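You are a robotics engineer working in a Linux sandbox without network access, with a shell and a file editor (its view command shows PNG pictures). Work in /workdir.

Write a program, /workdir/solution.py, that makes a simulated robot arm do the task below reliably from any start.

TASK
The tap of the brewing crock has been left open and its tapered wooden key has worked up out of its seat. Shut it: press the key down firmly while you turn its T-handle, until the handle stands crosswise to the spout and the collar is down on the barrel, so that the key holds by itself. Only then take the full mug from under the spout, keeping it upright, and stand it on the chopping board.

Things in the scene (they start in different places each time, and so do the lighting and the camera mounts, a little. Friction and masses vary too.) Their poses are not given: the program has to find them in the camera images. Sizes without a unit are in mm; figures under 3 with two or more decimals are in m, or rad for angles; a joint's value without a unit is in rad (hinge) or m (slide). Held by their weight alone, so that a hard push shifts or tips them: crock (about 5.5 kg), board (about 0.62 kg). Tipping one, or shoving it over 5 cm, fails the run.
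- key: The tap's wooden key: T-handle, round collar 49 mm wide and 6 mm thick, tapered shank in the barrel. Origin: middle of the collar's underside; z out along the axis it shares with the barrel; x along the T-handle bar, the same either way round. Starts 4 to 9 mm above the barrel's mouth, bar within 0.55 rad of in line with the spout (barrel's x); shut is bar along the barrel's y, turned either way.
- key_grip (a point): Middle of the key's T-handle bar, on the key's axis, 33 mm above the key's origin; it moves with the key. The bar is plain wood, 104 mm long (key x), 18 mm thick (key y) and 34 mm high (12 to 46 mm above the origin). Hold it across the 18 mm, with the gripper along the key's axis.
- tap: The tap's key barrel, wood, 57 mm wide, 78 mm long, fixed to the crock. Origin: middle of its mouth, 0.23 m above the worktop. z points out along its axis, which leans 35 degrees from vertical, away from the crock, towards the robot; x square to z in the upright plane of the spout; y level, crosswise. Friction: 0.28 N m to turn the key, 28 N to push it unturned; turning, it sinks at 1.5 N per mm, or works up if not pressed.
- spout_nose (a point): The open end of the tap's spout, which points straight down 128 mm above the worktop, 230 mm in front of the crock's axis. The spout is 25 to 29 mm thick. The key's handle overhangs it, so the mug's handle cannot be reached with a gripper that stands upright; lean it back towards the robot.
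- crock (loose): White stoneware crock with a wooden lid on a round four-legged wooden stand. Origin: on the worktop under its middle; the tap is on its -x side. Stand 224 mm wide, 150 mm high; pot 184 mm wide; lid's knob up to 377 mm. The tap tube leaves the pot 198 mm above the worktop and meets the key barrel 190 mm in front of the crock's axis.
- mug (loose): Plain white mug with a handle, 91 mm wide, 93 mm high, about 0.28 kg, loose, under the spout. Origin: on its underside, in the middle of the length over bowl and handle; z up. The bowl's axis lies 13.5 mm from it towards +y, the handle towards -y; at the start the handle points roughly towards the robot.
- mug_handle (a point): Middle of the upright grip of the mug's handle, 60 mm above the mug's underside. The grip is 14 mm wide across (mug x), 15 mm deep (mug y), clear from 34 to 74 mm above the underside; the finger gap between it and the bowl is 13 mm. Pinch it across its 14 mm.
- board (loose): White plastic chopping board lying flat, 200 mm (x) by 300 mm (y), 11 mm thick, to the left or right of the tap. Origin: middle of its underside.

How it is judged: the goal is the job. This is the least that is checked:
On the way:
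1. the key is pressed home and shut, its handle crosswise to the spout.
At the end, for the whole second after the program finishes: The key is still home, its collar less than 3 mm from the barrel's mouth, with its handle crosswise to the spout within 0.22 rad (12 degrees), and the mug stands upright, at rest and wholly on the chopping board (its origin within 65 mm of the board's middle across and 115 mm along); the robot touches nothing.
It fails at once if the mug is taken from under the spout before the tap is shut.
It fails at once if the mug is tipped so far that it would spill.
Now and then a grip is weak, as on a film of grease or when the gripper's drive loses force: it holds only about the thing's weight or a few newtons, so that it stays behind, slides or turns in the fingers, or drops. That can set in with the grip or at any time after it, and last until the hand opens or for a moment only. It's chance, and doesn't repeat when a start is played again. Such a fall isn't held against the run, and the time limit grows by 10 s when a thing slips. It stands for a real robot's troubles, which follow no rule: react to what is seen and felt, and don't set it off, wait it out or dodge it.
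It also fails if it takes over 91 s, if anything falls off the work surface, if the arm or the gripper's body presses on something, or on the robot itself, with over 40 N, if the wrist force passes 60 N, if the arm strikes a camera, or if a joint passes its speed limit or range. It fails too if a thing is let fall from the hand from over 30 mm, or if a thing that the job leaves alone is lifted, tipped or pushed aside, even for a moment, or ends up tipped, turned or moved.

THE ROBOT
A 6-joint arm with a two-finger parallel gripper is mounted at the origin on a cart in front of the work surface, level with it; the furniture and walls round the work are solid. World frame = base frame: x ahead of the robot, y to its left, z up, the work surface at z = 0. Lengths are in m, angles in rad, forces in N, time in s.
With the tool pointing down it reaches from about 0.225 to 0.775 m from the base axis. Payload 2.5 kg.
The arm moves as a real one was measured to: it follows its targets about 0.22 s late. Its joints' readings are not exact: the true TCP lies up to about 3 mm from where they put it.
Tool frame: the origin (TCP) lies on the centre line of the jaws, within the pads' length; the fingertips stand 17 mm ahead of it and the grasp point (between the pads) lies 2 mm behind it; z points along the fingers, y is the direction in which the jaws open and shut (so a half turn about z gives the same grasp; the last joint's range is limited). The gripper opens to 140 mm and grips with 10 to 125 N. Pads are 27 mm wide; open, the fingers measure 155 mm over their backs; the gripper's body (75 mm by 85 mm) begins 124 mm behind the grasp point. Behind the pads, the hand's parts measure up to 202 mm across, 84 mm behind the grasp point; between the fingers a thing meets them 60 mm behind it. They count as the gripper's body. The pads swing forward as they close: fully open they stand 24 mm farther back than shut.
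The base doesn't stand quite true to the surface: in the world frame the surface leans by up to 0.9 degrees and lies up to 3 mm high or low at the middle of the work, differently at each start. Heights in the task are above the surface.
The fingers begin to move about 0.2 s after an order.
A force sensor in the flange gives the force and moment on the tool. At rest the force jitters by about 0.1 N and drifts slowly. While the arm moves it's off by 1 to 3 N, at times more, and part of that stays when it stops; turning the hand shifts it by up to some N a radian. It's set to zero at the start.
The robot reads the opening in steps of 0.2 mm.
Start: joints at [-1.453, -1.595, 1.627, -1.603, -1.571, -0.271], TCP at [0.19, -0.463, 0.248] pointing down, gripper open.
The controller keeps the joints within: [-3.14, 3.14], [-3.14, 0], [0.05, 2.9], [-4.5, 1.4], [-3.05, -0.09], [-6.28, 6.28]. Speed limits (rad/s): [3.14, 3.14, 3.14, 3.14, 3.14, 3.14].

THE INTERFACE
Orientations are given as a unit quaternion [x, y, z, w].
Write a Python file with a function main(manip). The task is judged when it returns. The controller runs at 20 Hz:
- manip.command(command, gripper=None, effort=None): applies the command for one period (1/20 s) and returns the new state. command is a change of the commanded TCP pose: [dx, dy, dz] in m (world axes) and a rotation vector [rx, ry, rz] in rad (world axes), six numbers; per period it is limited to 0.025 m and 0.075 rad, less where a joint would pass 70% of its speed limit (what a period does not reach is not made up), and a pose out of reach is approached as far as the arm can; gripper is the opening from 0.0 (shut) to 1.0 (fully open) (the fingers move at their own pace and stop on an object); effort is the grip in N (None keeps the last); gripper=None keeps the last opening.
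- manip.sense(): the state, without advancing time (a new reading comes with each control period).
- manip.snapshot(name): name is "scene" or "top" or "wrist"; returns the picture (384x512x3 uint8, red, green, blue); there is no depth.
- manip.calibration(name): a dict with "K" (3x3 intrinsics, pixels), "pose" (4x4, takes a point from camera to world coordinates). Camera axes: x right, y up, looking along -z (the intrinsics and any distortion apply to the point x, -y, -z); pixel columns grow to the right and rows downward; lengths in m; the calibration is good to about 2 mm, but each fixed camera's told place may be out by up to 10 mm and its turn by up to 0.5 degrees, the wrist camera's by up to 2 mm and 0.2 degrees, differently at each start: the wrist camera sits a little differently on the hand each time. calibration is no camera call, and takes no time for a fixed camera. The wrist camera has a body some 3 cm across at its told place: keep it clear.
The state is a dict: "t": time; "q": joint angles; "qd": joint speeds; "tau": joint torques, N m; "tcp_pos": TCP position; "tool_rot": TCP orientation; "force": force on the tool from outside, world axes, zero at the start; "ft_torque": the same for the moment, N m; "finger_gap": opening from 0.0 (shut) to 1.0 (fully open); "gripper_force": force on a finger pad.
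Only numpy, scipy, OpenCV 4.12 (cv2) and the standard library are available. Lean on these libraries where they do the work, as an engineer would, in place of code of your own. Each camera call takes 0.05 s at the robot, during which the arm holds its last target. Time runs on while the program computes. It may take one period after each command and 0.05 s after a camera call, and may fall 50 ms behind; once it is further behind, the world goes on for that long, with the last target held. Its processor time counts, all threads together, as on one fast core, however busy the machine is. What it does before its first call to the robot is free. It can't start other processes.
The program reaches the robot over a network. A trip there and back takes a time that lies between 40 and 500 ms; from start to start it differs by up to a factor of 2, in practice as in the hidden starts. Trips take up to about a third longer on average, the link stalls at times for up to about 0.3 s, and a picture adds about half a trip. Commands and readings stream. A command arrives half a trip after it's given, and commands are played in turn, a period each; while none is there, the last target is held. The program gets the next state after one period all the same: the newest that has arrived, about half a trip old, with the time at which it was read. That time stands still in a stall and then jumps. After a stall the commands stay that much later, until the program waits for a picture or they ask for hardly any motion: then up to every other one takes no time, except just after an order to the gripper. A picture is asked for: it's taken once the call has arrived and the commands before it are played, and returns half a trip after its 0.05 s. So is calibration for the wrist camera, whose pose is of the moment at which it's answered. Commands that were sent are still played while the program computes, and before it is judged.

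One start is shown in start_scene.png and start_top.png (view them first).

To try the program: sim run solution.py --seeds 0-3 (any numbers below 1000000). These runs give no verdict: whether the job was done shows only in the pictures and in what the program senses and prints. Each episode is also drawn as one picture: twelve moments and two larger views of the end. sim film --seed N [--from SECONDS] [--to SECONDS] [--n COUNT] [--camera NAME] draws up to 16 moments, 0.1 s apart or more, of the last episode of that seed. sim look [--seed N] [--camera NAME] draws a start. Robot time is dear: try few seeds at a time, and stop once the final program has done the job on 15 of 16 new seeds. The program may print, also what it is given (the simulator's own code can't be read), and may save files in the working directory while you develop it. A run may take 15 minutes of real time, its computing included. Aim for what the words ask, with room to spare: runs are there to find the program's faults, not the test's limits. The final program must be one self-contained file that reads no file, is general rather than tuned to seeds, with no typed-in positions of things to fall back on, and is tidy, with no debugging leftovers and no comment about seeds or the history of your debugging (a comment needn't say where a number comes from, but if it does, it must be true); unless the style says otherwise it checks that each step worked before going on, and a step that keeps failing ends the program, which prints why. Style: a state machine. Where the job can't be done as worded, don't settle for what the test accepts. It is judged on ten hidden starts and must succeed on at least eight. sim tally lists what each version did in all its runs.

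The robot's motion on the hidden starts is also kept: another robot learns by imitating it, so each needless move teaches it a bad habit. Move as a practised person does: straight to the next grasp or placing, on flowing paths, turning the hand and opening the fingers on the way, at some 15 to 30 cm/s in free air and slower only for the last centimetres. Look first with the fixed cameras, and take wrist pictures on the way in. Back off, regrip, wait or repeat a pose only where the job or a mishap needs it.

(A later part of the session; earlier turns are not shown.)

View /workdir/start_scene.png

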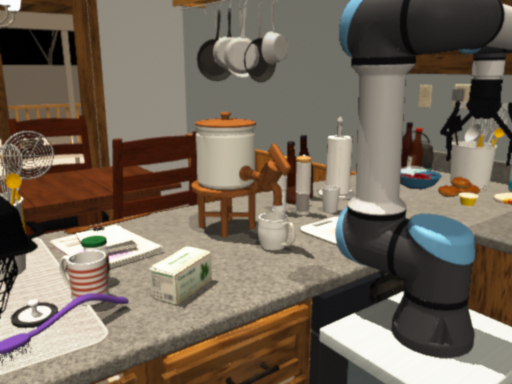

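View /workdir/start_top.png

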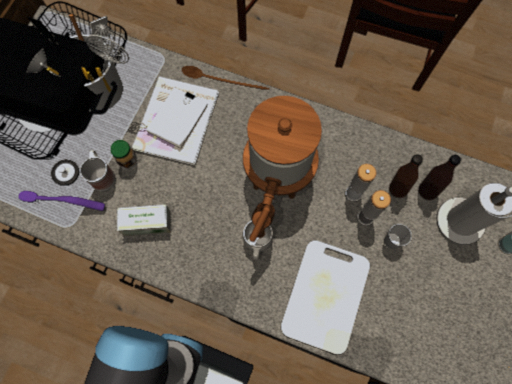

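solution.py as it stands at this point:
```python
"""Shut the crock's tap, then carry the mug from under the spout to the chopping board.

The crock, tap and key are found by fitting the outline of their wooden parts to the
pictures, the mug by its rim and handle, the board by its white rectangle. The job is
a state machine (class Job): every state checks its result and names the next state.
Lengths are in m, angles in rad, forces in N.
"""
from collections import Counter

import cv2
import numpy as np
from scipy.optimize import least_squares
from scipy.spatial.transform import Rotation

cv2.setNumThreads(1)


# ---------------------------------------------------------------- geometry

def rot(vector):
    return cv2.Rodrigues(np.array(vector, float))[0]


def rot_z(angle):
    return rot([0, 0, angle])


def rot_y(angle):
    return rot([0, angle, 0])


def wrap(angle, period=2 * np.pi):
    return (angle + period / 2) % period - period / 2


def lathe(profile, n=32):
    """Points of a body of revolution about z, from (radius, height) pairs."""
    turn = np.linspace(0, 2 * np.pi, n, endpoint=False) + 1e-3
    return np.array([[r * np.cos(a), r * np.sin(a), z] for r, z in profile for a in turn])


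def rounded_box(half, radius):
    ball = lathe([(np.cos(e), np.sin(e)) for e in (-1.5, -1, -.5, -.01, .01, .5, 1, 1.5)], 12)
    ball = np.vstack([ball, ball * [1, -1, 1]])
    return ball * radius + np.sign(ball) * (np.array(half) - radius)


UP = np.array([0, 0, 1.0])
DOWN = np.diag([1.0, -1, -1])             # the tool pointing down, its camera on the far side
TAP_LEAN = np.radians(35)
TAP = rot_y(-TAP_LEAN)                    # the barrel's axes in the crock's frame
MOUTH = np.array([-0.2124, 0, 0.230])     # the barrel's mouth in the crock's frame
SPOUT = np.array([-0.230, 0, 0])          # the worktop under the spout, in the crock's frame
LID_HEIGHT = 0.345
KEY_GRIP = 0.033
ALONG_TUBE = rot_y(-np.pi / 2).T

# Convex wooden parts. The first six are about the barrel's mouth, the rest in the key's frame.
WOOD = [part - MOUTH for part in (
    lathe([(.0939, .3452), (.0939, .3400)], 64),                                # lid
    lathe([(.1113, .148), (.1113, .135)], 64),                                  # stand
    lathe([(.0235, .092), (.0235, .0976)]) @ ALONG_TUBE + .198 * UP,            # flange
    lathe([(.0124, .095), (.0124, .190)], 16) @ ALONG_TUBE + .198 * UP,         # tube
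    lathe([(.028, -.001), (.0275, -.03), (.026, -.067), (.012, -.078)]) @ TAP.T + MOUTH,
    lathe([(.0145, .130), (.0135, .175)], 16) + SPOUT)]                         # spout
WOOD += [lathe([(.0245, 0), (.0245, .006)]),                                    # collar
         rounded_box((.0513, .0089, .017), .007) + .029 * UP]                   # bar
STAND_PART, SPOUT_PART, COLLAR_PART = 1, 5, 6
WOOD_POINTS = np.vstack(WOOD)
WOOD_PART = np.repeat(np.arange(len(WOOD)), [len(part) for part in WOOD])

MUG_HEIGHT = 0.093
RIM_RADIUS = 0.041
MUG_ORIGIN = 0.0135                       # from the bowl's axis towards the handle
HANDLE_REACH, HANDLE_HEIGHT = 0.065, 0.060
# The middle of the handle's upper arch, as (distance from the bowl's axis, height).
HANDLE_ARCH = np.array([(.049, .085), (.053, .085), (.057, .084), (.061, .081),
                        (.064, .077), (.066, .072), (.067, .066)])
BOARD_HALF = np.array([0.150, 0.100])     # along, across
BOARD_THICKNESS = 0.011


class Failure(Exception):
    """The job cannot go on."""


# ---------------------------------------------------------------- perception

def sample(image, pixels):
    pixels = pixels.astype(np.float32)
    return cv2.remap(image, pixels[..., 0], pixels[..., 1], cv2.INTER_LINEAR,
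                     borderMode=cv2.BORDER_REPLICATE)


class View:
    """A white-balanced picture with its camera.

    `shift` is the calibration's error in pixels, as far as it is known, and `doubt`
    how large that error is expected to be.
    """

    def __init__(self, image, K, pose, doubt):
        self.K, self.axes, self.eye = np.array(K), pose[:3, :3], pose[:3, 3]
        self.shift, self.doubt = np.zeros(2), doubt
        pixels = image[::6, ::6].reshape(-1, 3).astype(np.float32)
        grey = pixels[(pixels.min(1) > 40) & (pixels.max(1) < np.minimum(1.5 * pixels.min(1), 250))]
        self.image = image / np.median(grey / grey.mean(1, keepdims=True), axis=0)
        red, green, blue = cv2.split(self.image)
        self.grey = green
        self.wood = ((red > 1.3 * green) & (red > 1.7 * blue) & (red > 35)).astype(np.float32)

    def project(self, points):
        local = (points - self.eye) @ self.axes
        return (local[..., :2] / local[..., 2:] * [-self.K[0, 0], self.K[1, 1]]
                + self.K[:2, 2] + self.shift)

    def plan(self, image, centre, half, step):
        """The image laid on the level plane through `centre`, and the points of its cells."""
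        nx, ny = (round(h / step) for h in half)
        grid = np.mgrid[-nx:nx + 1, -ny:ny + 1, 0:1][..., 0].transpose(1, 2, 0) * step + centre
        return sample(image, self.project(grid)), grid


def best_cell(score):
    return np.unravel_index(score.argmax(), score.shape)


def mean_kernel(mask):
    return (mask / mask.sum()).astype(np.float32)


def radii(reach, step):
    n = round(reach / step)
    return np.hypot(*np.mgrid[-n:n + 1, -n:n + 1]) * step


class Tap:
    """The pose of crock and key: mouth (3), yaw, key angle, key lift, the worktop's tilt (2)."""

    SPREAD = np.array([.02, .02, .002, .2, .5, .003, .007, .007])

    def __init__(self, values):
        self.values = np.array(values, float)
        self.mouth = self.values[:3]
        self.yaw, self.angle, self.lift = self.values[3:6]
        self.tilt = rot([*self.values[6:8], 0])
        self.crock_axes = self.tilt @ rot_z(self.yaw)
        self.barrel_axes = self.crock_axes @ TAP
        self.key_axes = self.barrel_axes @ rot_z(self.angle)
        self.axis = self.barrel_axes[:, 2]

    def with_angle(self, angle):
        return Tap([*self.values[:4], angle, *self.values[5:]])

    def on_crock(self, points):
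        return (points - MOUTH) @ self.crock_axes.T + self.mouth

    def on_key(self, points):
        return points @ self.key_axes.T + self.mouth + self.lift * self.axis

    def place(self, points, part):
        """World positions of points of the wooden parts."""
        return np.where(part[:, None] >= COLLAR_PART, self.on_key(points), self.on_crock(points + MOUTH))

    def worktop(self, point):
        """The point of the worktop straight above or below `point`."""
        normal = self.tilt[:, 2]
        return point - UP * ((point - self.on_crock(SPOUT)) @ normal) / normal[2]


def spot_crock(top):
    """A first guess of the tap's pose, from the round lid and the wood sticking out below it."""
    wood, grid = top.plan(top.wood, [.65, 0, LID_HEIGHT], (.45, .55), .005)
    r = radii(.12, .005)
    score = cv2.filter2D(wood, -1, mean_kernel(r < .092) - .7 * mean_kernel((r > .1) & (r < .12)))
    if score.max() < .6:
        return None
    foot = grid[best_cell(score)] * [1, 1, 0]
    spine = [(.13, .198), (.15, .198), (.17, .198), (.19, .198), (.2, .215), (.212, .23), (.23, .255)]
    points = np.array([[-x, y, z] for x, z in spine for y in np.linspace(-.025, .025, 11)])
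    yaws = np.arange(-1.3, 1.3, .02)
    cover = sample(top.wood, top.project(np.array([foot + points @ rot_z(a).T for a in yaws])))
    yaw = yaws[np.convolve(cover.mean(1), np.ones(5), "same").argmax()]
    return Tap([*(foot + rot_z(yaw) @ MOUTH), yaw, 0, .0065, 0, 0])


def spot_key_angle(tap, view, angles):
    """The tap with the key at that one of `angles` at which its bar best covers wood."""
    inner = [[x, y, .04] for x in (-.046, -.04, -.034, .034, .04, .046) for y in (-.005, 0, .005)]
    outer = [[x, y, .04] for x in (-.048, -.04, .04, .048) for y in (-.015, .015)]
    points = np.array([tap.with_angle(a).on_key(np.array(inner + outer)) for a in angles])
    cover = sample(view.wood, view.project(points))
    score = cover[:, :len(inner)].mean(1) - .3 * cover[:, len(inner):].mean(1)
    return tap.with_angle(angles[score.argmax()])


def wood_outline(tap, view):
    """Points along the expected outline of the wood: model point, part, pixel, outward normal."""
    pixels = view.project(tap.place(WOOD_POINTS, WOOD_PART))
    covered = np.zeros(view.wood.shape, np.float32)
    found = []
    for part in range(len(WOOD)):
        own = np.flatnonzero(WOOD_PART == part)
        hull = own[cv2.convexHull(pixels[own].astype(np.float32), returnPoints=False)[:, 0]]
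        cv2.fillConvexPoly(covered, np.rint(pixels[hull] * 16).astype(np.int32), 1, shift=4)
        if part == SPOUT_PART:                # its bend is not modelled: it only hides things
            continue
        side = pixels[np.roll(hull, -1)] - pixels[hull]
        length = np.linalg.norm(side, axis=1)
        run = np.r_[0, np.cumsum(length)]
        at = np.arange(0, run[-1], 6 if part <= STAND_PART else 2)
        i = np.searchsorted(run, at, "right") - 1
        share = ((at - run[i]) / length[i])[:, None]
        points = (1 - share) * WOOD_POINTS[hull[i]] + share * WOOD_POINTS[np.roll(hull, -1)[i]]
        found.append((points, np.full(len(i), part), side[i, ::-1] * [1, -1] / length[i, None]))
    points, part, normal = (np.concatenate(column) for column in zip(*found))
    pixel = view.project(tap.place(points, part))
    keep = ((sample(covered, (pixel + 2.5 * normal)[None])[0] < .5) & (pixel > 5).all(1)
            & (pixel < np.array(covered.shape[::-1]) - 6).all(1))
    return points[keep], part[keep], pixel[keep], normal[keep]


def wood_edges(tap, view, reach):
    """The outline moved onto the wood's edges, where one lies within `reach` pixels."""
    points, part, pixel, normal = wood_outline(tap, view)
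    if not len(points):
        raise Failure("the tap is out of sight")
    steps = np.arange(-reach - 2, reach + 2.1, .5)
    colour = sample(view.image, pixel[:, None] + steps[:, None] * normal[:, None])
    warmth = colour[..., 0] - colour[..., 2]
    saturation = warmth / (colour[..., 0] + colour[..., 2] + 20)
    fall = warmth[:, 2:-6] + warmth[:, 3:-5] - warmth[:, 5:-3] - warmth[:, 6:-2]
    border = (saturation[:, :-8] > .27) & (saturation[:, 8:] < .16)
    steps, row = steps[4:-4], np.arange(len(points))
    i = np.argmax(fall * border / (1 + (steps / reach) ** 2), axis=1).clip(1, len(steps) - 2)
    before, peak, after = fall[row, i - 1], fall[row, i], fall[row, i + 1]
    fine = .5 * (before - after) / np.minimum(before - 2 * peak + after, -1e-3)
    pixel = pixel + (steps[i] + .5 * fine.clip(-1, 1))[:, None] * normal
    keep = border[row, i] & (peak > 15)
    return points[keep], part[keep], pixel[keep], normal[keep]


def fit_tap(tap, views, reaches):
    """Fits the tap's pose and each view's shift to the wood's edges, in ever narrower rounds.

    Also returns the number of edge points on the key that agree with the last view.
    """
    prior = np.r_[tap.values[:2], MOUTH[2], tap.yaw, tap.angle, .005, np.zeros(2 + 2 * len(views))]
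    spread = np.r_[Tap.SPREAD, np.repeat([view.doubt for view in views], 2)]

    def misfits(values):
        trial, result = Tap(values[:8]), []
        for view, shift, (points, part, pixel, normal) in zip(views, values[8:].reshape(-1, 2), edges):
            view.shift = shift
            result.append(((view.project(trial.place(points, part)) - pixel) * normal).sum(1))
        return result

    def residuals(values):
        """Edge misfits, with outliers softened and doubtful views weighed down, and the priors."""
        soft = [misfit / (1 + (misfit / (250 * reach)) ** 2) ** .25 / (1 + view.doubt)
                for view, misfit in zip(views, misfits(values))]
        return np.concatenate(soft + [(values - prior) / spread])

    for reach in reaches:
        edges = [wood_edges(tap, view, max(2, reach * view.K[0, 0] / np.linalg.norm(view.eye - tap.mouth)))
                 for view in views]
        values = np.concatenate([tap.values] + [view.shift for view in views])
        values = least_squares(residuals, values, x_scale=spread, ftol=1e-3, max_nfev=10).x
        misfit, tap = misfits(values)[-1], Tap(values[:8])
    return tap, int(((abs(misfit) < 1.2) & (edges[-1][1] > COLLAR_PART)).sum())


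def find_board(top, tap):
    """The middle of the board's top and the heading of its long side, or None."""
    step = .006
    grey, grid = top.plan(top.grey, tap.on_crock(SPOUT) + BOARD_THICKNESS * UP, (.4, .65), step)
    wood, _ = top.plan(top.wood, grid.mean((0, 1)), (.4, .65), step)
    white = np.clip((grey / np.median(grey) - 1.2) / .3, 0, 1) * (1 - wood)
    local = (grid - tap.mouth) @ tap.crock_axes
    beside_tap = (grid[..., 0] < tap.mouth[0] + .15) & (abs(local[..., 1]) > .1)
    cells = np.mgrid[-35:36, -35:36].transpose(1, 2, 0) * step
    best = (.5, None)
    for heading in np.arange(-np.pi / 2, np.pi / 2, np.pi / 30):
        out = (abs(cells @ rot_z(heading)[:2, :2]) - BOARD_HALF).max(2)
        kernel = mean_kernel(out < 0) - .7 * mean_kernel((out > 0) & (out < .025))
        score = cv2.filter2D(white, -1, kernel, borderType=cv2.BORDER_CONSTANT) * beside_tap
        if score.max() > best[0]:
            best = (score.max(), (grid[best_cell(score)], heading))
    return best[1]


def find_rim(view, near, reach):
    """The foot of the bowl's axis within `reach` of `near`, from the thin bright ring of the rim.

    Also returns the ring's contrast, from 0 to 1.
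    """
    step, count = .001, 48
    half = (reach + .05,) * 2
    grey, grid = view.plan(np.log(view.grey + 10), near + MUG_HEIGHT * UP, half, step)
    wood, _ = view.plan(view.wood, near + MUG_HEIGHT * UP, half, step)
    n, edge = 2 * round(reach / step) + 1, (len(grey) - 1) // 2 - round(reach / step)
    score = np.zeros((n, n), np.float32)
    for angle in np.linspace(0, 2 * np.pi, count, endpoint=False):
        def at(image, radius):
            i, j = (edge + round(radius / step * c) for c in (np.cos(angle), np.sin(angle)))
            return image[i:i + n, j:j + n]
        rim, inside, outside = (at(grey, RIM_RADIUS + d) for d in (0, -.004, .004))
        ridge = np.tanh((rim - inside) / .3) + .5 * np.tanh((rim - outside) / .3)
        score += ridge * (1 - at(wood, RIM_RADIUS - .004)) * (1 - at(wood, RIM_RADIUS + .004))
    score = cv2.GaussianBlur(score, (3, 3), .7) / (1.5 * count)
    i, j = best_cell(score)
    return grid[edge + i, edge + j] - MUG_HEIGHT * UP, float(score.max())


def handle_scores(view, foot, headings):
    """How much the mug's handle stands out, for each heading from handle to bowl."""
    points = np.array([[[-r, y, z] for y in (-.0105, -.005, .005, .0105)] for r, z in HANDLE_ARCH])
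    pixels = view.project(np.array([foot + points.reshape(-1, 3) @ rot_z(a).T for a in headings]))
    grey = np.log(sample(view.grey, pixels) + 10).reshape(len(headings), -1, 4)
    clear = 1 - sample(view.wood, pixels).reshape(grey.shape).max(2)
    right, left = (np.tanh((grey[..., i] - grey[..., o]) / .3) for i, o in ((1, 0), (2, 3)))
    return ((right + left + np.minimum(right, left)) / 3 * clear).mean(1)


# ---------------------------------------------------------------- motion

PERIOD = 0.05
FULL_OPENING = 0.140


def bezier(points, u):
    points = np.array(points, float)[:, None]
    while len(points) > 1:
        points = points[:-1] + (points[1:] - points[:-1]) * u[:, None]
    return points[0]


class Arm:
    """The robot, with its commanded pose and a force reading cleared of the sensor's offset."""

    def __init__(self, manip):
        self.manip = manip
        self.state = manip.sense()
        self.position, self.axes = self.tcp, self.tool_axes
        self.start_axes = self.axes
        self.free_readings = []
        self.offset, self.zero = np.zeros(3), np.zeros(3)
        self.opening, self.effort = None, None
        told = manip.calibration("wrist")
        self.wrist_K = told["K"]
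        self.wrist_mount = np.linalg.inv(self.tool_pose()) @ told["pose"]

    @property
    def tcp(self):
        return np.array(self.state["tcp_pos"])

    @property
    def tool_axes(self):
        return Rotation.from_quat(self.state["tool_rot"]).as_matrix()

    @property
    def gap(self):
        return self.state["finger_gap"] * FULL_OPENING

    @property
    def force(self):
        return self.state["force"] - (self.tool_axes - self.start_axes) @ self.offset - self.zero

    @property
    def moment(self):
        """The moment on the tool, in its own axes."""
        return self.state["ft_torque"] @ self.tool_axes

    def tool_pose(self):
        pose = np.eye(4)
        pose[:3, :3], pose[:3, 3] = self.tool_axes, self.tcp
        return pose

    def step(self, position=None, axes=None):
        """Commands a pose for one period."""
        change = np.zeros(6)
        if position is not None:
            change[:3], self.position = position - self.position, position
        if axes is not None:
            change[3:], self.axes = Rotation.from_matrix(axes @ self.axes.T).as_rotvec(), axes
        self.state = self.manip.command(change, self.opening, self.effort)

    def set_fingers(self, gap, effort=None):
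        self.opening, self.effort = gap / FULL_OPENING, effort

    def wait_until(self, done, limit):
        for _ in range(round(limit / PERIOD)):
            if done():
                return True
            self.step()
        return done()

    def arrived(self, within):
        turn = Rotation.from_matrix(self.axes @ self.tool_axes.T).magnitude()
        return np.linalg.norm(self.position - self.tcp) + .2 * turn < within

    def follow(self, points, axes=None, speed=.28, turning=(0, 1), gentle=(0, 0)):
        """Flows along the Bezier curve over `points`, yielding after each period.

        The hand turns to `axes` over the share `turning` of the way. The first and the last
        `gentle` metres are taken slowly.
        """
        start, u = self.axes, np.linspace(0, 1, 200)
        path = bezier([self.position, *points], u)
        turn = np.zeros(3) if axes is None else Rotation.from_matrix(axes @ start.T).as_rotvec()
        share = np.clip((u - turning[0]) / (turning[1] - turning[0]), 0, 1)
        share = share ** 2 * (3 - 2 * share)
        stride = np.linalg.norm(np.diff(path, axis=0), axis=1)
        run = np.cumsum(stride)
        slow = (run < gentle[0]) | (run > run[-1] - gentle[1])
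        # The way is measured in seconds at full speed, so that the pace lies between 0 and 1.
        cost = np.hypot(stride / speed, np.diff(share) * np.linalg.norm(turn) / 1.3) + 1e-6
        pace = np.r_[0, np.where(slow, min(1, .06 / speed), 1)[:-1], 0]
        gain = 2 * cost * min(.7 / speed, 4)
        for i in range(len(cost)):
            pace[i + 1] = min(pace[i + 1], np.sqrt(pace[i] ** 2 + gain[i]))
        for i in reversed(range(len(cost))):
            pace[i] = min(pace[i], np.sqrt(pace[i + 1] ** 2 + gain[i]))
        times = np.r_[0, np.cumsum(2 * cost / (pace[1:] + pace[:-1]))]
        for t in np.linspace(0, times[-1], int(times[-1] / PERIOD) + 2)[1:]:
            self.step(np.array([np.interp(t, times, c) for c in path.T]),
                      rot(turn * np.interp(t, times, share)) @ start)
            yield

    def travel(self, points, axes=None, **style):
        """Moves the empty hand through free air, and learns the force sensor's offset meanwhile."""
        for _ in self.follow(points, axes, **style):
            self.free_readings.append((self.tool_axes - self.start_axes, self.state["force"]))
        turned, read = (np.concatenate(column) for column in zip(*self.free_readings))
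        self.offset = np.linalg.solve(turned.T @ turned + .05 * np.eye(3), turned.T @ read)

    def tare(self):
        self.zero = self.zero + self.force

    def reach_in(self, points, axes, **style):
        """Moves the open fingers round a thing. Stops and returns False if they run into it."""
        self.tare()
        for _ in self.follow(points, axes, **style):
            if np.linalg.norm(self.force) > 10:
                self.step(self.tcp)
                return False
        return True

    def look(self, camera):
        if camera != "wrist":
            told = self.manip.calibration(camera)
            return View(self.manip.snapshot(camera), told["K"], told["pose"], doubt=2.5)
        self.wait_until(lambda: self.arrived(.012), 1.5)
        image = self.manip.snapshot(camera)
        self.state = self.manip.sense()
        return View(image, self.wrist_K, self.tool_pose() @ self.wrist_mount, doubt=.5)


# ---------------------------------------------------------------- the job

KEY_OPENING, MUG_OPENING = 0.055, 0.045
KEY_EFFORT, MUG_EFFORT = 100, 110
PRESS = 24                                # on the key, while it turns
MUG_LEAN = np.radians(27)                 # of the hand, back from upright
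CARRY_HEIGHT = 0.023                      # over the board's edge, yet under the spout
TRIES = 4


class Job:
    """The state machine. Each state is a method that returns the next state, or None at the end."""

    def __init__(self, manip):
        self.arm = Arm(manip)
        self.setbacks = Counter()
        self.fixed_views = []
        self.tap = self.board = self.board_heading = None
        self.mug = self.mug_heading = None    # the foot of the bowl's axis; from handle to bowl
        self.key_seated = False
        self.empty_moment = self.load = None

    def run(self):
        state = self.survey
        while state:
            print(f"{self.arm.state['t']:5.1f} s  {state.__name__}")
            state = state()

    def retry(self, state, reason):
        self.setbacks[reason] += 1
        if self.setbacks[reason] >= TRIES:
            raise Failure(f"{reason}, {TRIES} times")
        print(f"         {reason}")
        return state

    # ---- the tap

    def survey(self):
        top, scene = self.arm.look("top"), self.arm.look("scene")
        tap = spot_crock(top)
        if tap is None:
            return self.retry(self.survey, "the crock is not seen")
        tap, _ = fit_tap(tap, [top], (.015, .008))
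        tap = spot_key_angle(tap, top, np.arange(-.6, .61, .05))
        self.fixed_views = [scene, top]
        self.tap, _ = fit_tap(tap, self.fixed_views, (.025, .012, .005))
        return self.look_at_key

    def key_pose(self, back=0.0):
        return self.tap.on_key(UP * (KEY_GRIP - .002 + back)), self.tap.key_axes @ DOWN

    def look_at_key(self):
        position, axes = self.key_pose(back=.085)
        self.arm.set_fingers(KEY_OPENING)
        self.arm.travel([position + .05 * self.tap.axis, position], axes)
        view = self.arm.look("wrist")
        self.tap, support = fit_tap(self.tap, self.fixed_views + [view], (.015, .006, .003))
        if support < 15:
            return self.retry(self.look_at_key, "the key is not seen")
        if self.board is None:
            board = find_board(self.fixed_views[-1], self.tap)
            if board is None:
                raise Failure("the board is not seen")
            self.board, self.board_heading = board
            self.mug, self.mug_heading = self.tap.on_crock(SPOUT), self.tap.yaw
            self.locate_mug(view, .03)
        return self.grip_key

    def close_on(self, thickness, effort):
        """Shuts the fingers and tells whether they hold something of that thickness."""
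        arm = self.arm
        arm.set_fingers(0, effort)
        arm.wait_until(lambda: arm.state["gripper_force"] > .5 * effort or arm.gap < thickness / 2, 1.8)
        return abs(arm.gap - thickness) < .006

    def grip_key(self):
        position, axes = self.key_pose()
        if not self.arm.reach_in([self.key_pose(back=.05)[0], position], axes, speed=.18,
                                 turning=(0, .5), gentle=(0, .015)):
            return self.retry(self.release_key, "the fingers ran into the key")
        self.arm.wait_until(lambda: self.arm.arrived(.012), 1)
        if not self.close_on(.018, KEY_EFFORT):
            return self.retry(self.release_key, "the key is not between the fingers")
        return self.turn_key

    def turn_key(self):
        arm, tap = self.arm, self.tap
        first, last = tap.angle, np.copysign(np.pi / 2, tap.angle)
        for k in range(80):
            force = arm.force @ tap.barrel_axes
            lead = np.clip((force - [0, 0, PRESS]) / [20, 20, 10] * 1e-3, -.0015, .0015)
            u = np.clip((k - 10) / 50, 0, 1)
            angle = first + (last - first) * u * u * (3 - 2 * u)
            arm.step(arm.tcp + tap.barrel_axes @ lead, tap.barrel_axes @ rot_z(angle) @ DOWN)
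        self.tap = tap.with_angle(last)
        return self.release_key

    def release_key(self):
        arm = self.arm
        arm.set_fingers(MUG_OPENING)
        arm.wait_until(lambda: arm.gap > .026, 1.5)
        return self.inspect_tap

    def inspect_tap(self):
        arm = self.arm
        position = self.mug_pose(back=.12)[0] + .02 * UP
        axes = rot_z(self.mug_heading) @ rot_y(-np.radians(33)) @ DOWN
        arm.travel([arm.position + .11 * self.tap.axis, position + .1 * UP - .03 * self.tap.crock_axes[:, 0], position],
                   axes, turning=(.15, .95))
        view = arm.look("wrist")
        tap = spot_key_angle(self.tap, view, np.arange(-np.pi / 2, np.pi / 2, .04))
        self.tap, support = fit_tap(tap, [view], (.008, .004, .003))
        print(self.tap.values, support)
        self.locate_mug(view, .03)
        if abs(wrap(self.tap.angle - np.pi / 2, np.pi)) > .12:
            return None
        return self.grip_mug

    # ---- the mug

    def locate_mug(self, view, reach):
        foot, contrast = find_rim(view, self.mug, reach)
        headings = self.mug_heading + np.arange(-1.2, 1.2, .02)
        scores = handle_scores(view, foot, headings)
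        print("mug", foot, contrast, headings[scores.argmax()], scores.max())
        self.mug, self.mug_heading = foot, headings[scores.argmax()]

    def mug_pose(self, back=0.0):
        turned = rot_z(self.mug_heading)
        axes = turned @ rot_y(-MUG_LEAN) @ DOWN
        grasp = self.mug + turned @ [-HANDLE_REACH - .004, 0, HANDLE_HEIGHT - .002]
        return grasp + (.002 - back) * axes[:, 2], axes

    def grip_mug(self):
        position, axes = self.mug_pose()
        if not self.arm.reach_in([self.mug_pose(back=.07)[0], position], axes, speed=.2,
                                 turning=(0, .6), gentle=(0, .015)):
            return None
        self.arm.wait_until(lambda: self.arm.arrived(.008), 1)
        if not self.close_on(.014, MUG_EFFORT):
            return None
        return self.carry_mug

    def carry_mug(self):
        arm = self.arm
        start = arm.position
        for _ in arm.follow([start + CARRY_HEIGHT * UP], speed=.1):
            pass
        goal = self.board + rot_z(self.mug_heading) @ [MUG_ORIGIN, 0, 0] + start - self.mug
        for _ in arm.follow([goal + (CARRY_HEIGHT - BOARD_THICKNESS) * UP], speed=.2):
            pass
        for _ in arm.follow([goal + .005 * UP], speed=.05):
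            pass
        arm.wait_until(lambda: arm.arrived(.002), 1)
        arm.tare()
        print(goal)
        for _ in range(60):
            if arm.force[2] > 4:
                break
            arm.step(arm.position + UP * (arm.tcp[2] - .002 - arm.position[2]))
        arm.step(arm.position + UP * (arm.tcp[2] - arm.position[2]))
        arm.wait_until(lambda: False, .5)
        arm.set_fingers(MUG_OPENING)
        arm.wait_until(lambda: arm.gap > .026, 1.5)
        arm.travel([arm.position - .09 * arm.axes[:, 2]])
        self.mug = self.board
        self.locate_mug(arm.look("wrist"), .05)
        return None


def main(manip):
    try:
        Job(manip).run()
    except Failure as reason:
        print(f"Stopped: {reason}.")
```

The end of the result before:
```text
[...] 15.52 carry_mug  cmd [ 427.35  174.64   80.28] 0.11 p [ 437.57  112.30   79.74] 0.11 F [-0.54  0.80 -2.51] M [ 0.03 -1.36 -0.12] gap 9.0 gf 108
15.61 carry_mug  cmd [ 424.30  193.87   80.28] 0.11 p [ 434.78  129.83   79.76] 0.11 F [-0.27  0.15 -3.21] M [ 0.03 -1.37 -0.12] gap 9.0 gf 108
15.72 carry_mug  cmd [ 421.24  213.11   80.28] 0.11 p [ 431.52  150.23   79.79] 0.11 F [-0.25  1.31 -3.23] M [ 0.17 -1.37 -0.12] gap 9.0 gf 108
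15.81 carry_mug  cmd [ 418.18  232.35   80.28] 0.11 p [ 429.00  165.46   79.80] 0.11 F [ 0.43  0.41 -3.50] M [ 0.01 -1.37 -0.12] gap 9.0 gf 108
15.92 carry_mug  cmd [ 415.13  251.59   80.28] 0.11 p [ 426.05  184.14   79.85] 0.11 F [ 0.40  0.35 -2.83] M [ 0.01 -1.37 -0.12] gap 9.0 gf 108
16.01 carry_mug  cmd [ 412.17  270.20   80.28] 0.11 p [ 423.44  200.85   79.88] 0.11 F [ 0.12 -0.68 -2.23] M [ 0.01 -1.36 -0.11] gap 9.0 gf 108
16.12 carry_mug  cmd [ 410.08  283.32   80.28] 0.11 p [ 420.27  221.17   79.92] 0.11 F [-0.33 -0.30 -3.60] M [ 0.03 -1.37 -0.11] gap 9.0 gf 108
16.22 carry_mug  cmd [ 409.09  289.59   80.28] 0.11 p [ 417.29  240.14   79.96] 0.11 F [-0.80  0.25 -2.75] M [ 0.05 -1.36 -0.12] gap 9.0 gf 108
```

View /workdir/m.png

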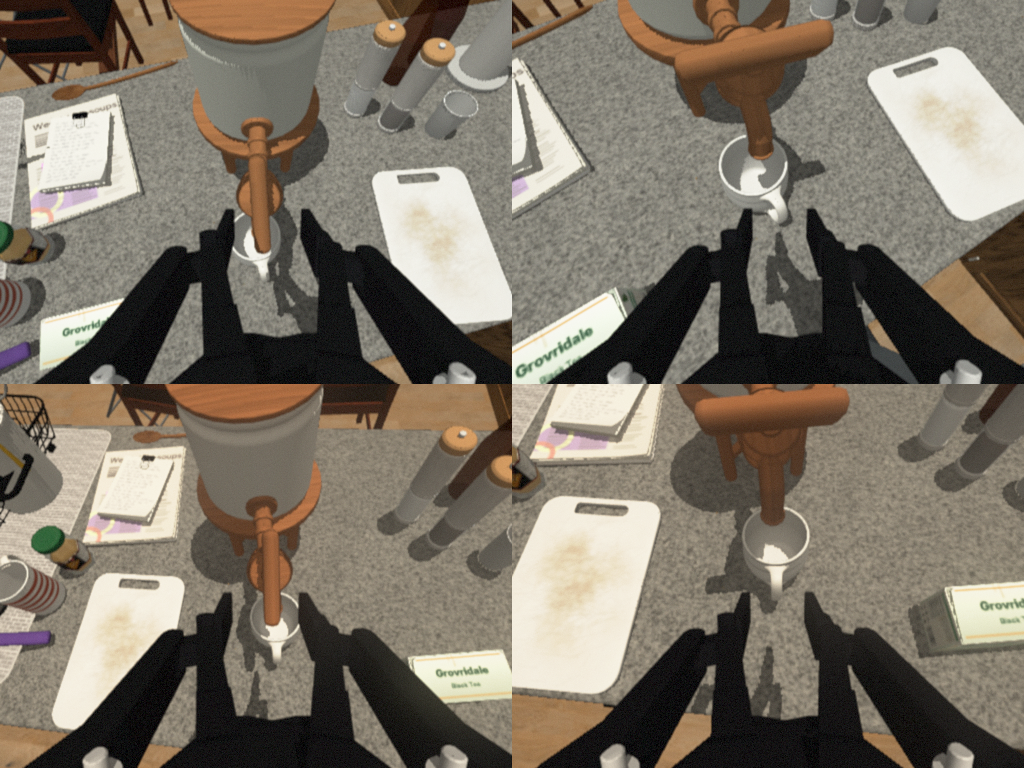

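```bash
cd /workdir; python3 - <<'E'
s=open('head.py').read()
s=s.replace("from scipy.optimize import","from scipy.interpolate import BSpline\nfrom scipy.optimize import")
s=s.replace("""(red > 35)).astype(np.float32)
""","""(red > 35)).astype(np.float32)
        self.hidden = np.maximum(self.wood, green < .3 * np.median(grey))    # by wood or the fingers
""")
s=s[:s.index("def find_rim")]+'''def rim_candidates(view, near, reach):
    """Feet of the bowl's axis within `reach` of `near` that fit a thin bright rim, with their scores."""
    step, count = .001, 48
    rim_centre, half = near + MUG_HEIGHT * UP, (reach + .05,) * 2
    grey, grid = view.plan(np.log(view.grey + 10), rim_centre, half, step)
    hidden, _ = view.plan(view.hidden, rim_centre, half, step)
    clear = 1 - cv2.dilate(hidden, np.ones((9, 9), np.uint8))
    n = 2 * round(reach / step) + 1
    edge = (len(grey) - n) // 2

    def at(image, radius, angle):
        i, j = (edge + round(radius / step * c) for c in (np.cos(angle), np.sin(angle)))
        return image[i:i + n, j:j + n]

    score = np.zeros((n, n), np.float32)
    for angle in np.linspace(0, 2 * np.pi, count, endpoint=False):
        inner, outer = (np.tanh((at(grey, RIM_RADIUS, angle) - at(grey, RIM_RADIUS + d, angle)) / .25)
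                        for d in (-.004, .004))
        score += (inner + np.minimum(inner, outer)) * at(clear, RIM_RADIUS, angle) / (2 * count)
    score = cv2.GaussianBlur(score, (3, 3), .7)
    peaks = sorted(np.argwhere(score == cv2.dilate(score, np.ones((7, 7), np.uint8))),
                   key=lambda cell: -score[tuple(cell)])
    return [(grid[edge + i, edge + j] - MUG_HEIGHT * UP, score[i, j]) for i, j in peaks[:5]]


def handle_scores(view, foot, headings):
    """How much the mug's handle stands out, for each heading from handle to bowl."""
    points = np.array([[-r, y, z] for r, z in HANDLE_ARCH for y in (-.0105, -.005, .005, .0105)])
    pixels = view.project(np.array([foot + points @ rot_z(a).T for a in headings]))
    grey = np.log(sample(view.grey, pixels) + 10).reshape(len(headings), -1, 4)
    clear = 1 - sample(view.hidden, pixels).reshape(grey.shape).max(2)
    right, left = (np.tanh((grey[..., i] - grey[..., o]) / .3) for i, o in ((1, 0), (2, 3)))
    return ((right + left + np.minimum(right, left)) / 3 * clear).mean(1)


def find_mug(view, near, heading, reach):
    """The foot of the bowl's axis and the heading from handle to bowl, or None."""
    headings = heading + np.arange(-1.2, 1.2, .02)
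    best = (0, None)
    for foot, rim in rim_candidates(view, near, reach):
        handle = np.convolve(handle_scores(view, foot, headings), np.ones(3) / 3, "same")
        score = rim + .3 * handle.max()
        if rim > .12 and handle.max() > .15 and score > best[0]:
            best = (score, (foot, headings[handle.argmax()]))
        #DBG print("   cand", foot, "rim %.2f handle %.2f at %.2f" % (rim, handle.max(), headings[handle.argmax()]))
    return best[1]
'''
open('head.py','w').write(s)
E
cat > tail.py <<'E'


# ---------------------------------------------------------------- motion

PERIOD = 0.05
FULL_OPENING = 0.140
MAX_SHIFT, MAX_TURN = 0.024, 0.072        # per period, just inside the controller's limits


def curve(points, count=200):
    """Evenly spaced points along the polygon over `points`, its corners rounded off."""
    degree = min(2, len(points) - 1)
    knots = np.r_[np.zeros(degree), np.linspace(0, 1, len(points) - degree + 1), np.ones(degree)]
    path = BSpline(knots, np.array(points), degree)(np.linspace(0, 1, 2 * count))
    run = np.r_[0, np.cumsum(np.linalg.norm(np.diff(path, axis=0), axis=1))]
    return np.array([np.interp(np.linspace(0, run[-1], count), run, c) for c in path.T]).T


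def limited(vector, length):
    return vector * length / max(np.linalg.norm(vector), length)


def turn_between(start, end):
    return Rotation.from_matrix(end @ start.T).as_rotvec()


class Arm:
    """The robot, with its commanded pose and a force reading cleared of the sensor's offset."""

    def __init__(self, manip):
        self.manip = manip
        self.state = manip.sense()
        self.position, self.axes = self.tcp, self.tool_axes
        self.opening, self.effort = None, None
        self.start_axes = self.axes
        self.free_readings = []
        self.offset, self.zero = np.zeros(3), np.zeros(3)
        told = manip.calibration("wrist")
        self.wrist_K = told["K"]
        self.wrist_mount = np.linalg.inv(self.tool_pose()) @ told["pose"]

    @property
    def tcp(self):
        return np.array(self.state["tcp_pos"])

    @property
    def tool_axes(self):
        return Rotation.from_quat(self.state["tool_rot"]).as_matrix()

    @property
    def gap(self):
        return self.state["finger_gap"] * FULL_OPENING

    @property
    def force(self):
        return self.state["force"] - (self.tool_axes - self.start_axes) @ self.offset - self.zero

    @property
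    def pitch_moment(self):
        """The moment about the jaws' axis, positive where a load pulls the leaning fingers down."""
        return -self.state["ft_torque"] @ self.tool_axes[:, 1]

    def tool_pose(self):
        pose = np.eye(4)
        pose[:3, :3], pose[:3, 3] = self.tool_axes, self.tcp
        return pose

    def step(self, position=None, axes=None):
        """Commands a pose for one period."""
        shift = np.zeros(3) if position is None else limited(position - self.position, MAX_SHIFT)
        turn = np.zeros(3) if axes is None else limited(turn_between(self.axes, axes), MAX_TURN)
        self.position, self.axes = self.position + shift, rot(turn) @ self.axes
        self.state = self.manip.command(np.r_[shift, turn], self.opening, self.effort)

    def wait_until(self, done, limit):
        for _ in range(round(limit / PERIOD)):
            if done():
                return True
            self.step()
        return done()

    def settle(self, within):
        """Waits until the hand has nearly caught up with its commands."""
        def lag():
            return (np.linalg.norm(self.position - self.tcp)
                    + .2 * np.linalg.norm(turn_between(self.tool_axes, self.axes)))

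        if not self.wait_until(lambda: lag() < within, 2):
            self.position, self.axes = self.tcp, self.tool_axes    # the controller cut a move short

    def follow(self, points, axes=None, speed=.28, turning=(0, 1), gentle=0.0):
        """Flows along the curve over `points`, yielding after each period.

        The hand turns to `axes` over the share `turning` of the way. The last `gentle` metres
        are taken slowly.
        """
        start, path = self.axes, curve([self.position, *points])
        turn = np.zeros(3) if axes is None else turn_between(start, axes)
        share = np.interp(np.linspace(0, 1, len(path)), turning, (0, 1))
        share = share ** 2 * (3 - 2 * share)
        stride = np.linalg.norm(np.diff(path, axis=0), axis=1)
        # Each stride costs its time at full speed; the pace is a share of full speed.
        cost = np.hypot(stride / speed, np.diff(share) * np.linalg.norm(turn) / 1.3) + 1e-6
        slow = np.cumsum(stride) > stride.sum() - gentle
        pace = np.r_[0., np.where(slow, min(1., .06 / speed), 1.)[:-1], 0.]
        gain = 2 * cost * min(.7 / speed, 4)
        for i in range(len(cost)):
            pace[i + 1] = min(pace[i + 1], np.sqrt(pace[i] ** 2 + gain[i]))
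        for i in reversed(range(len(cost))):
            pace[i] = min(pace[i], np.sqrt(pace[i + 1] ** 2 + gain[i]))
        times = np.r_[0, np.cumsum(2 * cost / (pace[1:] + pace[:-1]))]
        for t in np.linspace(0, times[-1], int(times[-1] / PERIOD) + 2)[1:]:
            self.step(np.array([np.interp(t, times, c) for c in path.T]),
                      rot(turn * np.interp(t, times, share)) @ start)
            yield

    def travel(self, points, axes=None, **style):
        """Moves the empty hand through free air, and learns the force sensor's offset meanwhile."""
        for _ in self.follow(points, axes, **style):
            self.free_readings.append((self.tool_axes - self.start_axes, self.state["force"]))
        turned, read = (np.concatenate(column) for column in zip(*self.free_readings))
        self.offset = np.linalg.solve(turned.T @ turned + .05 * np.eye(3), turned.T @ read)

    def reach_in(self, position, axes):
        """Brings the open fingers round a thing, along their axis. False if they run into it."""
        self.zero = self.zero + self.force
        way = np.linalg.norm(position - self.position)
        for _ in self.follow([position - .55 * way * axes[:, 2], position], axes,
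                             speed=.2, turning=(0, .7), gentle=.015):
            if np.linalg.norm(self.force) > 10:
                for _ in range(4):
                    self.step(self.tcp - .005 * axes[:, 2])
                return False
        self.settle(.014)
        return True

    def holds(self, thickness):
        """Whether the fingers are shut hard on a thing that thick; the pads give by some mm."""
        return self.state["gripper_force"] > .5 * self.effort and -.009 < self.gap - thickness < .003

    def close_on(self, thickness, effort):
        self.opening, self.effort = 0.0, effort
        return self.wait_until(lambda: self.holds(thickness), 1.5)

    def open_to(self, gap):
        self.opening = gap / FULL_OPENING

    def look(self, camera):
        if camera != "wrist":
            told = self.manip.calibration(camera)
            return View(self.manip.snapshot(camera), told["K"], told["pose"], doubt=2.5)
        self.settle(.012)
        image = self.manip.snapshot(camera)
        self.state = self.manip.sense()
        return View(image, self.wrist_K, self.tool_pose() @ self.wrist_mount, doubt=.5)


# ---------------------------------------------------------------- the job

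OPENING = 0.064
BAR_THICKNESS, HANDLE_THICKNESS = 0.018, 0.014
KEY_EFFORT, MUG_EFFORT = 100, 110
KEY_SINKING = 1500                        # N/m, while the key turns
SEATING_FORCE = 21                        # more than a turning key bears until its collar is down
# The arm yields by about 1 mm per 22 N, so the press on the key is set by how far the command
# leads the hand: (force felt, lead). On a seated key this comes to rest near 29 N.
PRESS_FORCES, PRESS_LEADS = (12, 24, 40), (.0020, .00145, .0010)
SHUT_TOLERANCE = 0.1
MUG_LEAN = np.radians(27)                 # of the hand, back from upright
CARRY_HEIGHT = 0.023                      # over the board's edge, yet under the spout
MUG_MOMENT = 0.3                          # N m; a mug that hangs in the hand gives more
TRIES = 5


class Job:
    """The state machine. Each state is a method that returns the next state, or None at the end."""

    def __init__(self, manip):
        self.arm = Arm(manip)
        self.setbacks = Counter()
        self.fixed_views = []
        self.tap = None
        self.board = self.board_heading = None
        self.mug = self.mug_heading = None    # the foot of the bowl's axis; from handle to bowl
        self.mug_in_hand = None               # that foot in the tool's frame
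        self.empty_moment = None

    def run(self):
        state = self.survey
        while state:
            print(f"{self.arm.state['t']:5.1f} s  {state.__name__}")
            state = state()
        print("Done: the tap is shut and the mug stands on the board.")

    def retry(self, state, reason):
        """Notes a setback and names the state that deals with it, unless it keeps coming."""
        self.setbacks[reason] += 1
        if self.setbacks[reason] >= TRIES:
            raise Failure(f"{reason}, {TRIES} times")
        print(f"         {reason}")
        return state

    def let_go(self):
        self.arm.open_to(OPENING)
        if not self.arm.wait_until(lambda: self.arm.gap > .02 and self.arm.state["gripper_force"] < 5, 2.5):
            raise Failure("the fingers do not open")

    # ---- the tap

    def survey(self):
        top, scene = self.arm.look("top"), self.arm.look("scene")
        tap = spot_crock(top)
        if tap is None:
            return self.retry(self.survey, "the crock is not seen")
        tap, _ = fit_tap(tap, [top], (.015, .008))
        tap = spot_key_angle(tap, top, np.arange(-.6, .61, .05))
        self.fixed_views = [scene, top]
        self.tap, _ = fit_tap(tap, self.fixed_views, (.02, .01, .005))
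        board = find_board(top, self.tap)
        if board is None:
            return self.retry(self.survey, "the board is not seen")
        self.board, self.board_heading = board
        self.mug, self.mug_heading = self.tap.on_crock(SPOUT), self.tap.yaw
        return self.approach_key

    def key_pose(self, back=0.0):
        return self.tap.on_key(UP * (KEY_GRIP - .002 + back)), self.tap.key_axes @ DOWN

    def approach_key(self):
        """Goes to the key's axis, and sharpens what the fixed cameras told with a wrist picture."""
        position, axes = self.key_pose(back=.085)
        self.arm.open_to(OPENING)
        self.arm.travel([position + .05 * self.tap.axis, position], axes)
        view = self.arm.look("wrist")
        tap, support = fit_tap(self.tap, self.fixed_views + [view], (.015, .006, .003))
        #DBG print("   tap", self.tap.values, tap.values, support, self.board, self.board_heading)
        self.board = tap.worktop(self.board + tap.mouth - self.tap.mouth) + BOARD_THICKNESS * UP
        self.tap, self.mug = tap, tap.on_crock(SPOUT)
        self.see_mug(view, .03)
        if support < 15:
            return self.retry(self.return_to_key, "the key is not seen")
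        return self.grip_key

    def see_key(self, view):
        """Finds the key anew, whatever its angle, and tells whether that worked."""
        tap = spot_key_angle(self.tap, view, self.tap.angle + np.arange(-np.pi / 2, np.pi / 2, .04))
        tap, support = fit_tap(tap, [view], (.008, .004, .003))
        #DBG print("   key", tap.values, support)
        if support >= 15:
            self.tap = tap if abs(tap.angle) < 2 else tap.with_angle(wrap(tap.angle, np.pi))
        return support >= 15

    def return_to_key(self):
        """After a setback: goes to where the key can be seen, and looks again."""
        self.let_go()
        position, axes = self.key_pose(back=.085)
        rise = (position - self.arm.position) @ self.tap.axis
        self.arm.travel([self.arm.position + rise * self.tap.axis, position], axes, turning=(.6, 1))
        if not self.see_key(self.arm.look("wrist")):
            return self.retry(self.return_to_key, "the key is not seen")
        position, axes = self.key_pose(back=.07)
        if np.linalg.norm(turn_between(self.arm.axes, axes)) > .3:
            self.arm.travel([position], axes)
        return self.grip_key

    def grip_key(self):
        if not self.arm.reach_in(*self.key_pose()):
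            return self.retry(self.return_to_key, "the fingers ran into the tap")
        if not self.arm.close_on(BAR_THICKNESS, KEY_EFFORT):
            return self.retry(self.return_to_key, "the key is not held")
        return self.press_and_turn

    def press_and_turn(self):
        """Presses the key while it turns, and slows the turn so that it is home before it is shut."""
        arm, tap = self.arm, self.tap
        barrel = tap.barrel_axes
        angle, rate = tap.angle, 0.0
        shut = goal = np.copysign(np.pi / 2, angle)
        top = arm.tcp @ tap.axis
        centre = (arm.position @ barrel)[:2]
        hand, turned_seated, slipping = angle, 0.0, 0
        for _ in range(round(12 / PERIOD)):
            *side, press = arm.force @ barrel
            height = arm.tcp @ tap.axis
            bar = arm.tool_axes[:, 0] @ barrel
            hand, before = np.arctan2(bar[1], bar[0]), hand
            turned_seated = turned_seated + abs(hand - before) if press > SEATING_FORCE else 0.0
            seated = turned_seated > .15
            self.tap = tap.with_angle(hand)
            if seated and abs(hand - shut) < .03:
                return self.inspect_tap

            # A hand that sinks more easily than the key can is sliding down the bar.
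            sliding = press < KEY_SINKING * (top - height) - 3
            slipping = slipping + 1 if sliding or not arm.holds(BAR_THICKNESS) else 0
            if slipping > 2:
                return self.retry(self.return_to_key, "the key slipped in the fingers")

            if seated or (goal != shut and abs(hand - goal) < .1):
                goal = shut
            elif abs(hand - shut) < .03:      # shut but not home: it sinks only while it turns
                goal = shut - np.copysign(.5, shut)
            left = goal - angle
            wanted = min(.9, np.sqrt(3 * abs(left)) if seated else max(.2, .7 * abs(left)))
            rate += np.clip(np.copysign(min(wanted, abs(left) / PERIOD), left) - rate, -.2, .2)
            angle += rate * PERIOD
            centre = centre + 5e-6 * (side - np.clip(side, -3, 3))     # gives way to side forces
            lead = np.interp(press, PRESS_FORCES, PRESS_LEADS)
            arm.step(barrel @ [*centre, height - lead], barrel @ rot_z(angle) @ DOWN)
        return self.retry(self.return_to_key, "the key did not go home")

    def inspect_tap(self):
        """Lets go and swings to the mug's handle. One picture on the way shows both key and mug."""
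        arm = self.arm
        self.let_go()
        position = self.mug_pose(back=.12)[0] + .03 * UP
        front = -rot_z(self.mug_heading)[:, 0]
        above = np.r_[position[:2], self.tap.mouth[2] + .07] + .02 * front
        arm.travel([arm.position + .09 * self.tap.axis, above, position],
                   rot_z(self.mug_heading) @ rot_y(-np.radians(34)) @ DOWN, turning=(.2, .95))
        return self.check_tap

    def check_tap(self):
        view = self.arm.look("wrist")
        if not self.see_key(view):
            self.arm.travel([self.arm.position + .02 * UP])
            return self.retry(self.check_tap, "the key is not seen")
        if abs(abs(self.tap.angle) - np.pi / 2) > SHUT_TOLERANCE:
            return self.retry(self.return_to_key, "the handle is not crosswise")
        if not self.see_mug(view, .03):
            return self.retry(self.check_mug, "the mug is not seen")
        return self.grip_mug

    # ---- the mug

    def see_mug(self, view, reach):
        found = find_mug(view, self.mug, self.mug_heading, reach)
        if found:
            self.mug, self.mug_heading = found
        return bool(found)

    def board_margin(self, point):
        """How far inside the board's edge a point lies."""
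        return (BOARD_HALF - abs((point - self.board) @ rot_z(self.board_heading))[:2]).min()

    def resting_place(self, foot):
        """Where a mug's foot comes to rest: on the worktop, the board, or across its edge."""
        on_board = np.interp(self.board_margin(foot), (-.033, .01), (0, 1))
        return self.tap.worktop(foot) + on_board * BOARD_THICKNESS * UP

    def mug_pose(self, back=0.0):
        """The hand on the handle, a little outside its middle so that the fingertips clear the bowl."""
        turned = rot_z(self.mug_heading)
        axes = turned @ rot_y(-MUG_LEAN) @ DOWN
        grasp = self.mug + turned @ [-HANDLE_REACH - .004, 0, HANDLE_HEIGHT - .002]
        return grasp + (.002 - back) * axes[:, 2], axes

    def load(self):
        """The moment of what hangs in the hand. It reads far more steadily than the force."""
        return self.arm.pitch_moment - self.empty_moment

    def track_mug(self, position, axes):
        self.mug = position + axes @ self.mug_in_hand
        self.mug_heading = np.arctan2(axes[1, 0], axes[0, 0])

    def grip_mug(self):
        position, axes = self.mug_pose()
        if not self.arm.reach_in(position, axes):
            return self.retry(self.check_mug, "the fingers ran into the mug")
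        self.empty_moment = self.arm.pitch_moment
        self.mug_in_hand = (self.mug - position) @ axes
        if not self.arm.close_on(HANDLE_THICKNESS, MUG_EFFORT):
            return self.retry(self.check_mug, "the mug's handle is not held")
        return self.carry_mug

    def carry_mug(self):
        """Carries the mug upright and low, so that it can neither fall far nor tip far if it slips."""
        arm = self.arm
        outward = np.arctan2(self.board[1], self.board[0])
        turn = outward + np.clip(self.mug_heading - outward, -.35, .35) - self.mug_heading
        axes = rot_z(turn) @ arm.axes
        foot = self.board + rot_z(self.mug_heading + turn) @ [MUG_ORIGIN, 0, 0]
        start, goal = arm.position, foot - axes @ self.mug_in_hand
        up = start + CARRY_HEIGHT * UP
        over = goal + (CARRY_HEIGHT - BOARD_THICKNESS) * UP
        bend = limited((over - up) / 3, .03)
        hover = .005 if self.board_margin(self.mug) < -.04 else .01
        lost = 0
        for _ in arm.follow([up, up + bend, over - bend, over, goal + hover * UP], axes,
                            speed=.18, turning=(.1, .9), gentle=.01):
            if arm.gap > .004:
                self.track_mug(arm.tcp, arm.tool_axes)
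            lifted = arm.tcp[2] > start[2] + .006 or np.linalg.norm(arm.tcp - start) > .02
            hanging = self.load() > MUG_MOMENT and np.linalg.norm(arm.force) < 10
            lost = lost + 1 if lifted and not hanging else 0
            if lost > 2:
                return self.retry(self.set_mug_down, "the mug slipped in the fingers")
        return self.set_mug_down

    def set_mug_down(self):
        """Lowers the mug where the hand is, until the surface bears it."""
        arm = self.arm
        arm.settle(.008)
        foot = arm.position + arm.axes @ self.mug_in_hand
        lowest = arm.position[2] + self.resting_place(foot)[2] - foot[2] - .012
        for _ in range(round(8 / PERIOD)):
            if arm.gap < .004 or self.load() < -.05 or arm.tcp[2] < lowest:
                break
            arm.step(np.r_[arm.position[:2], min(arm.position[2], arm.tcp[2] - .0025)])
        arm.step(np.r_[arm.position[:2], arm.tcp[2]])
        if arm.gap > .004:
            self.track_mug(arm.position, arm.axes)
        self.mug = self.resting_place(self.mug)
        return self.check_mug

    def check_mug(self):
        """Lets go, backs off and looks where the mug stands."""
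        arm = self.arm
        self.let_go()
        position, axes = self.mug_pose(back=.09 + .015 * self.setbacks["the mug is not seen"])
        back = arm.axes[:, 2] * ((position - arm.position) @ arm.axes[:, 2])
        arm.travel([arm.position + back, position], axes, speed=.22, turning=(.5, 1))
        if not self.see_mug(arm.look("wrist"), .06):
            return self.retry(self.check_mug, "the mug is not seen")
        self.mug = self.resting_place(self.mug)
        #DBG print("   margin", self.board_margin(self.mug))
        if self.board_margin(self.mug) < .07:
            return self.retry(self.grip_mug, "the mug is not on the board yet")
        return None


def main(manip):
    try:
        Job(manip).run()
    except Failure as reason:
        print(f"Stopped: {reason}.")
E
cat > build.sh <<'E'
cat head.py tail.py | grep -v '#DBG' > solution.py
cat head.py tail.py harness.py | sed 's/#DBG //' > dbg.py
E
sh build.sh
cat > t5.py <<'E'
import pickle,sys
from dbg import *
np.set_printoptions(precision=4,suppress=True,linewidth=150)
for f in sys.argv[1:]:
    d=pickle.load(open(f,'rb'));tap=Tap(d['log'][120]['tap'])
    for n,im,s in d['pics']:
        if n!='wrist':continue
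        T=np.eye(4);T[:3,:3]=Rotation.from_quat(s['tool_rot']).as_matrix();T[:3,3]=s['tcp_pos']
        v=View(im,d['cal']['wrist']['K'],T@d['mount'],.5)
        print(str(find_mug(v,tap.on_crock(SPOUT),tap.yaw,.03)))
E
python3 t5.py data/r_*
```

```text
   cand [ 0.5262 -0.0014  0.0011] rim 0.23 handle 0.92 at 0.11
   cand [0.4992 0.0236 0.0011] rim 0.08 handle 0.47 at 0.17
   cand [ 0.5382 -0.0164  0.0011] rim 0.08 handle 0.66 at -0.13
   cand [0.5122 0.0276 0.0011] rim 0.06 handle 0.77 at 0.15
   cand [ 0.5412 -0.0274  0.0011] rim 0.06 handle 0.42 at -0.31
(array([ 0.5262, -0.0014,  0.0011]), np.float64(0.10874596435086106))
   cand [ 0.5242 -0.0014  0.0011] rim 0.29 handle 0.91 at 0.11
   cand [0.5502 0.0276 0.0011] rim 0.05 handle 0.33 at 0.43
   cand [0.5292 0.0206 0.0011] rim 0.05 handle 0.66 at 0.45
   cand [0.5452 0.0166 0.0011] rim 0.04 handle 0.31 at 0.37
   cand [0.5592 0.0286 0.0011] rim 0.03 handle 0.30 at 0.41
(array([ 0.5242, -0.0014,  0.0011]), np.float64(0.10874596435086106))
   cand [0.542  0.0349 0.0028] rim 0.16 handle 0.92 at 0.04
   cand [0.543  0.0009 0.0028] rim 0.09 handle 0.58 at -0.52
   cand [0.559  0.0539 0.0028] rim 0.04 handle 0.32 at 0.30
   cand [0.522  0.0009 0.0028] rim 0.03 handle 0.37 at -0.58
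   cand [ 0.516  -0.0051  0.0028] rim 0.03 handle 0.34 at -0.84
(array([0.542 , 0.0349, 0.0028]), np.float64(0.03811758043686103))
   cand [0.54   0.0349 0.0028] rim 0.37 handle 0.45 at -0.02
   cand [ 0.512  -0.0001  0.0028] rim 0.06 handle 0.56 at -0.84
   cand [ 0.559  -0.0051  0.0028] rim 0.04 handle 0.35 at -1.06
   cand [0.562  0.0549 0.0028] rim 0.03 handle 0.23 at 0.22
   cand [0.521  0.0039 0.0028] rim 0.03 handle 0.69 at -0.62
(array([0.54  , 0.0349, 0.0028]), np.float64(-0.02188241956313902))
```

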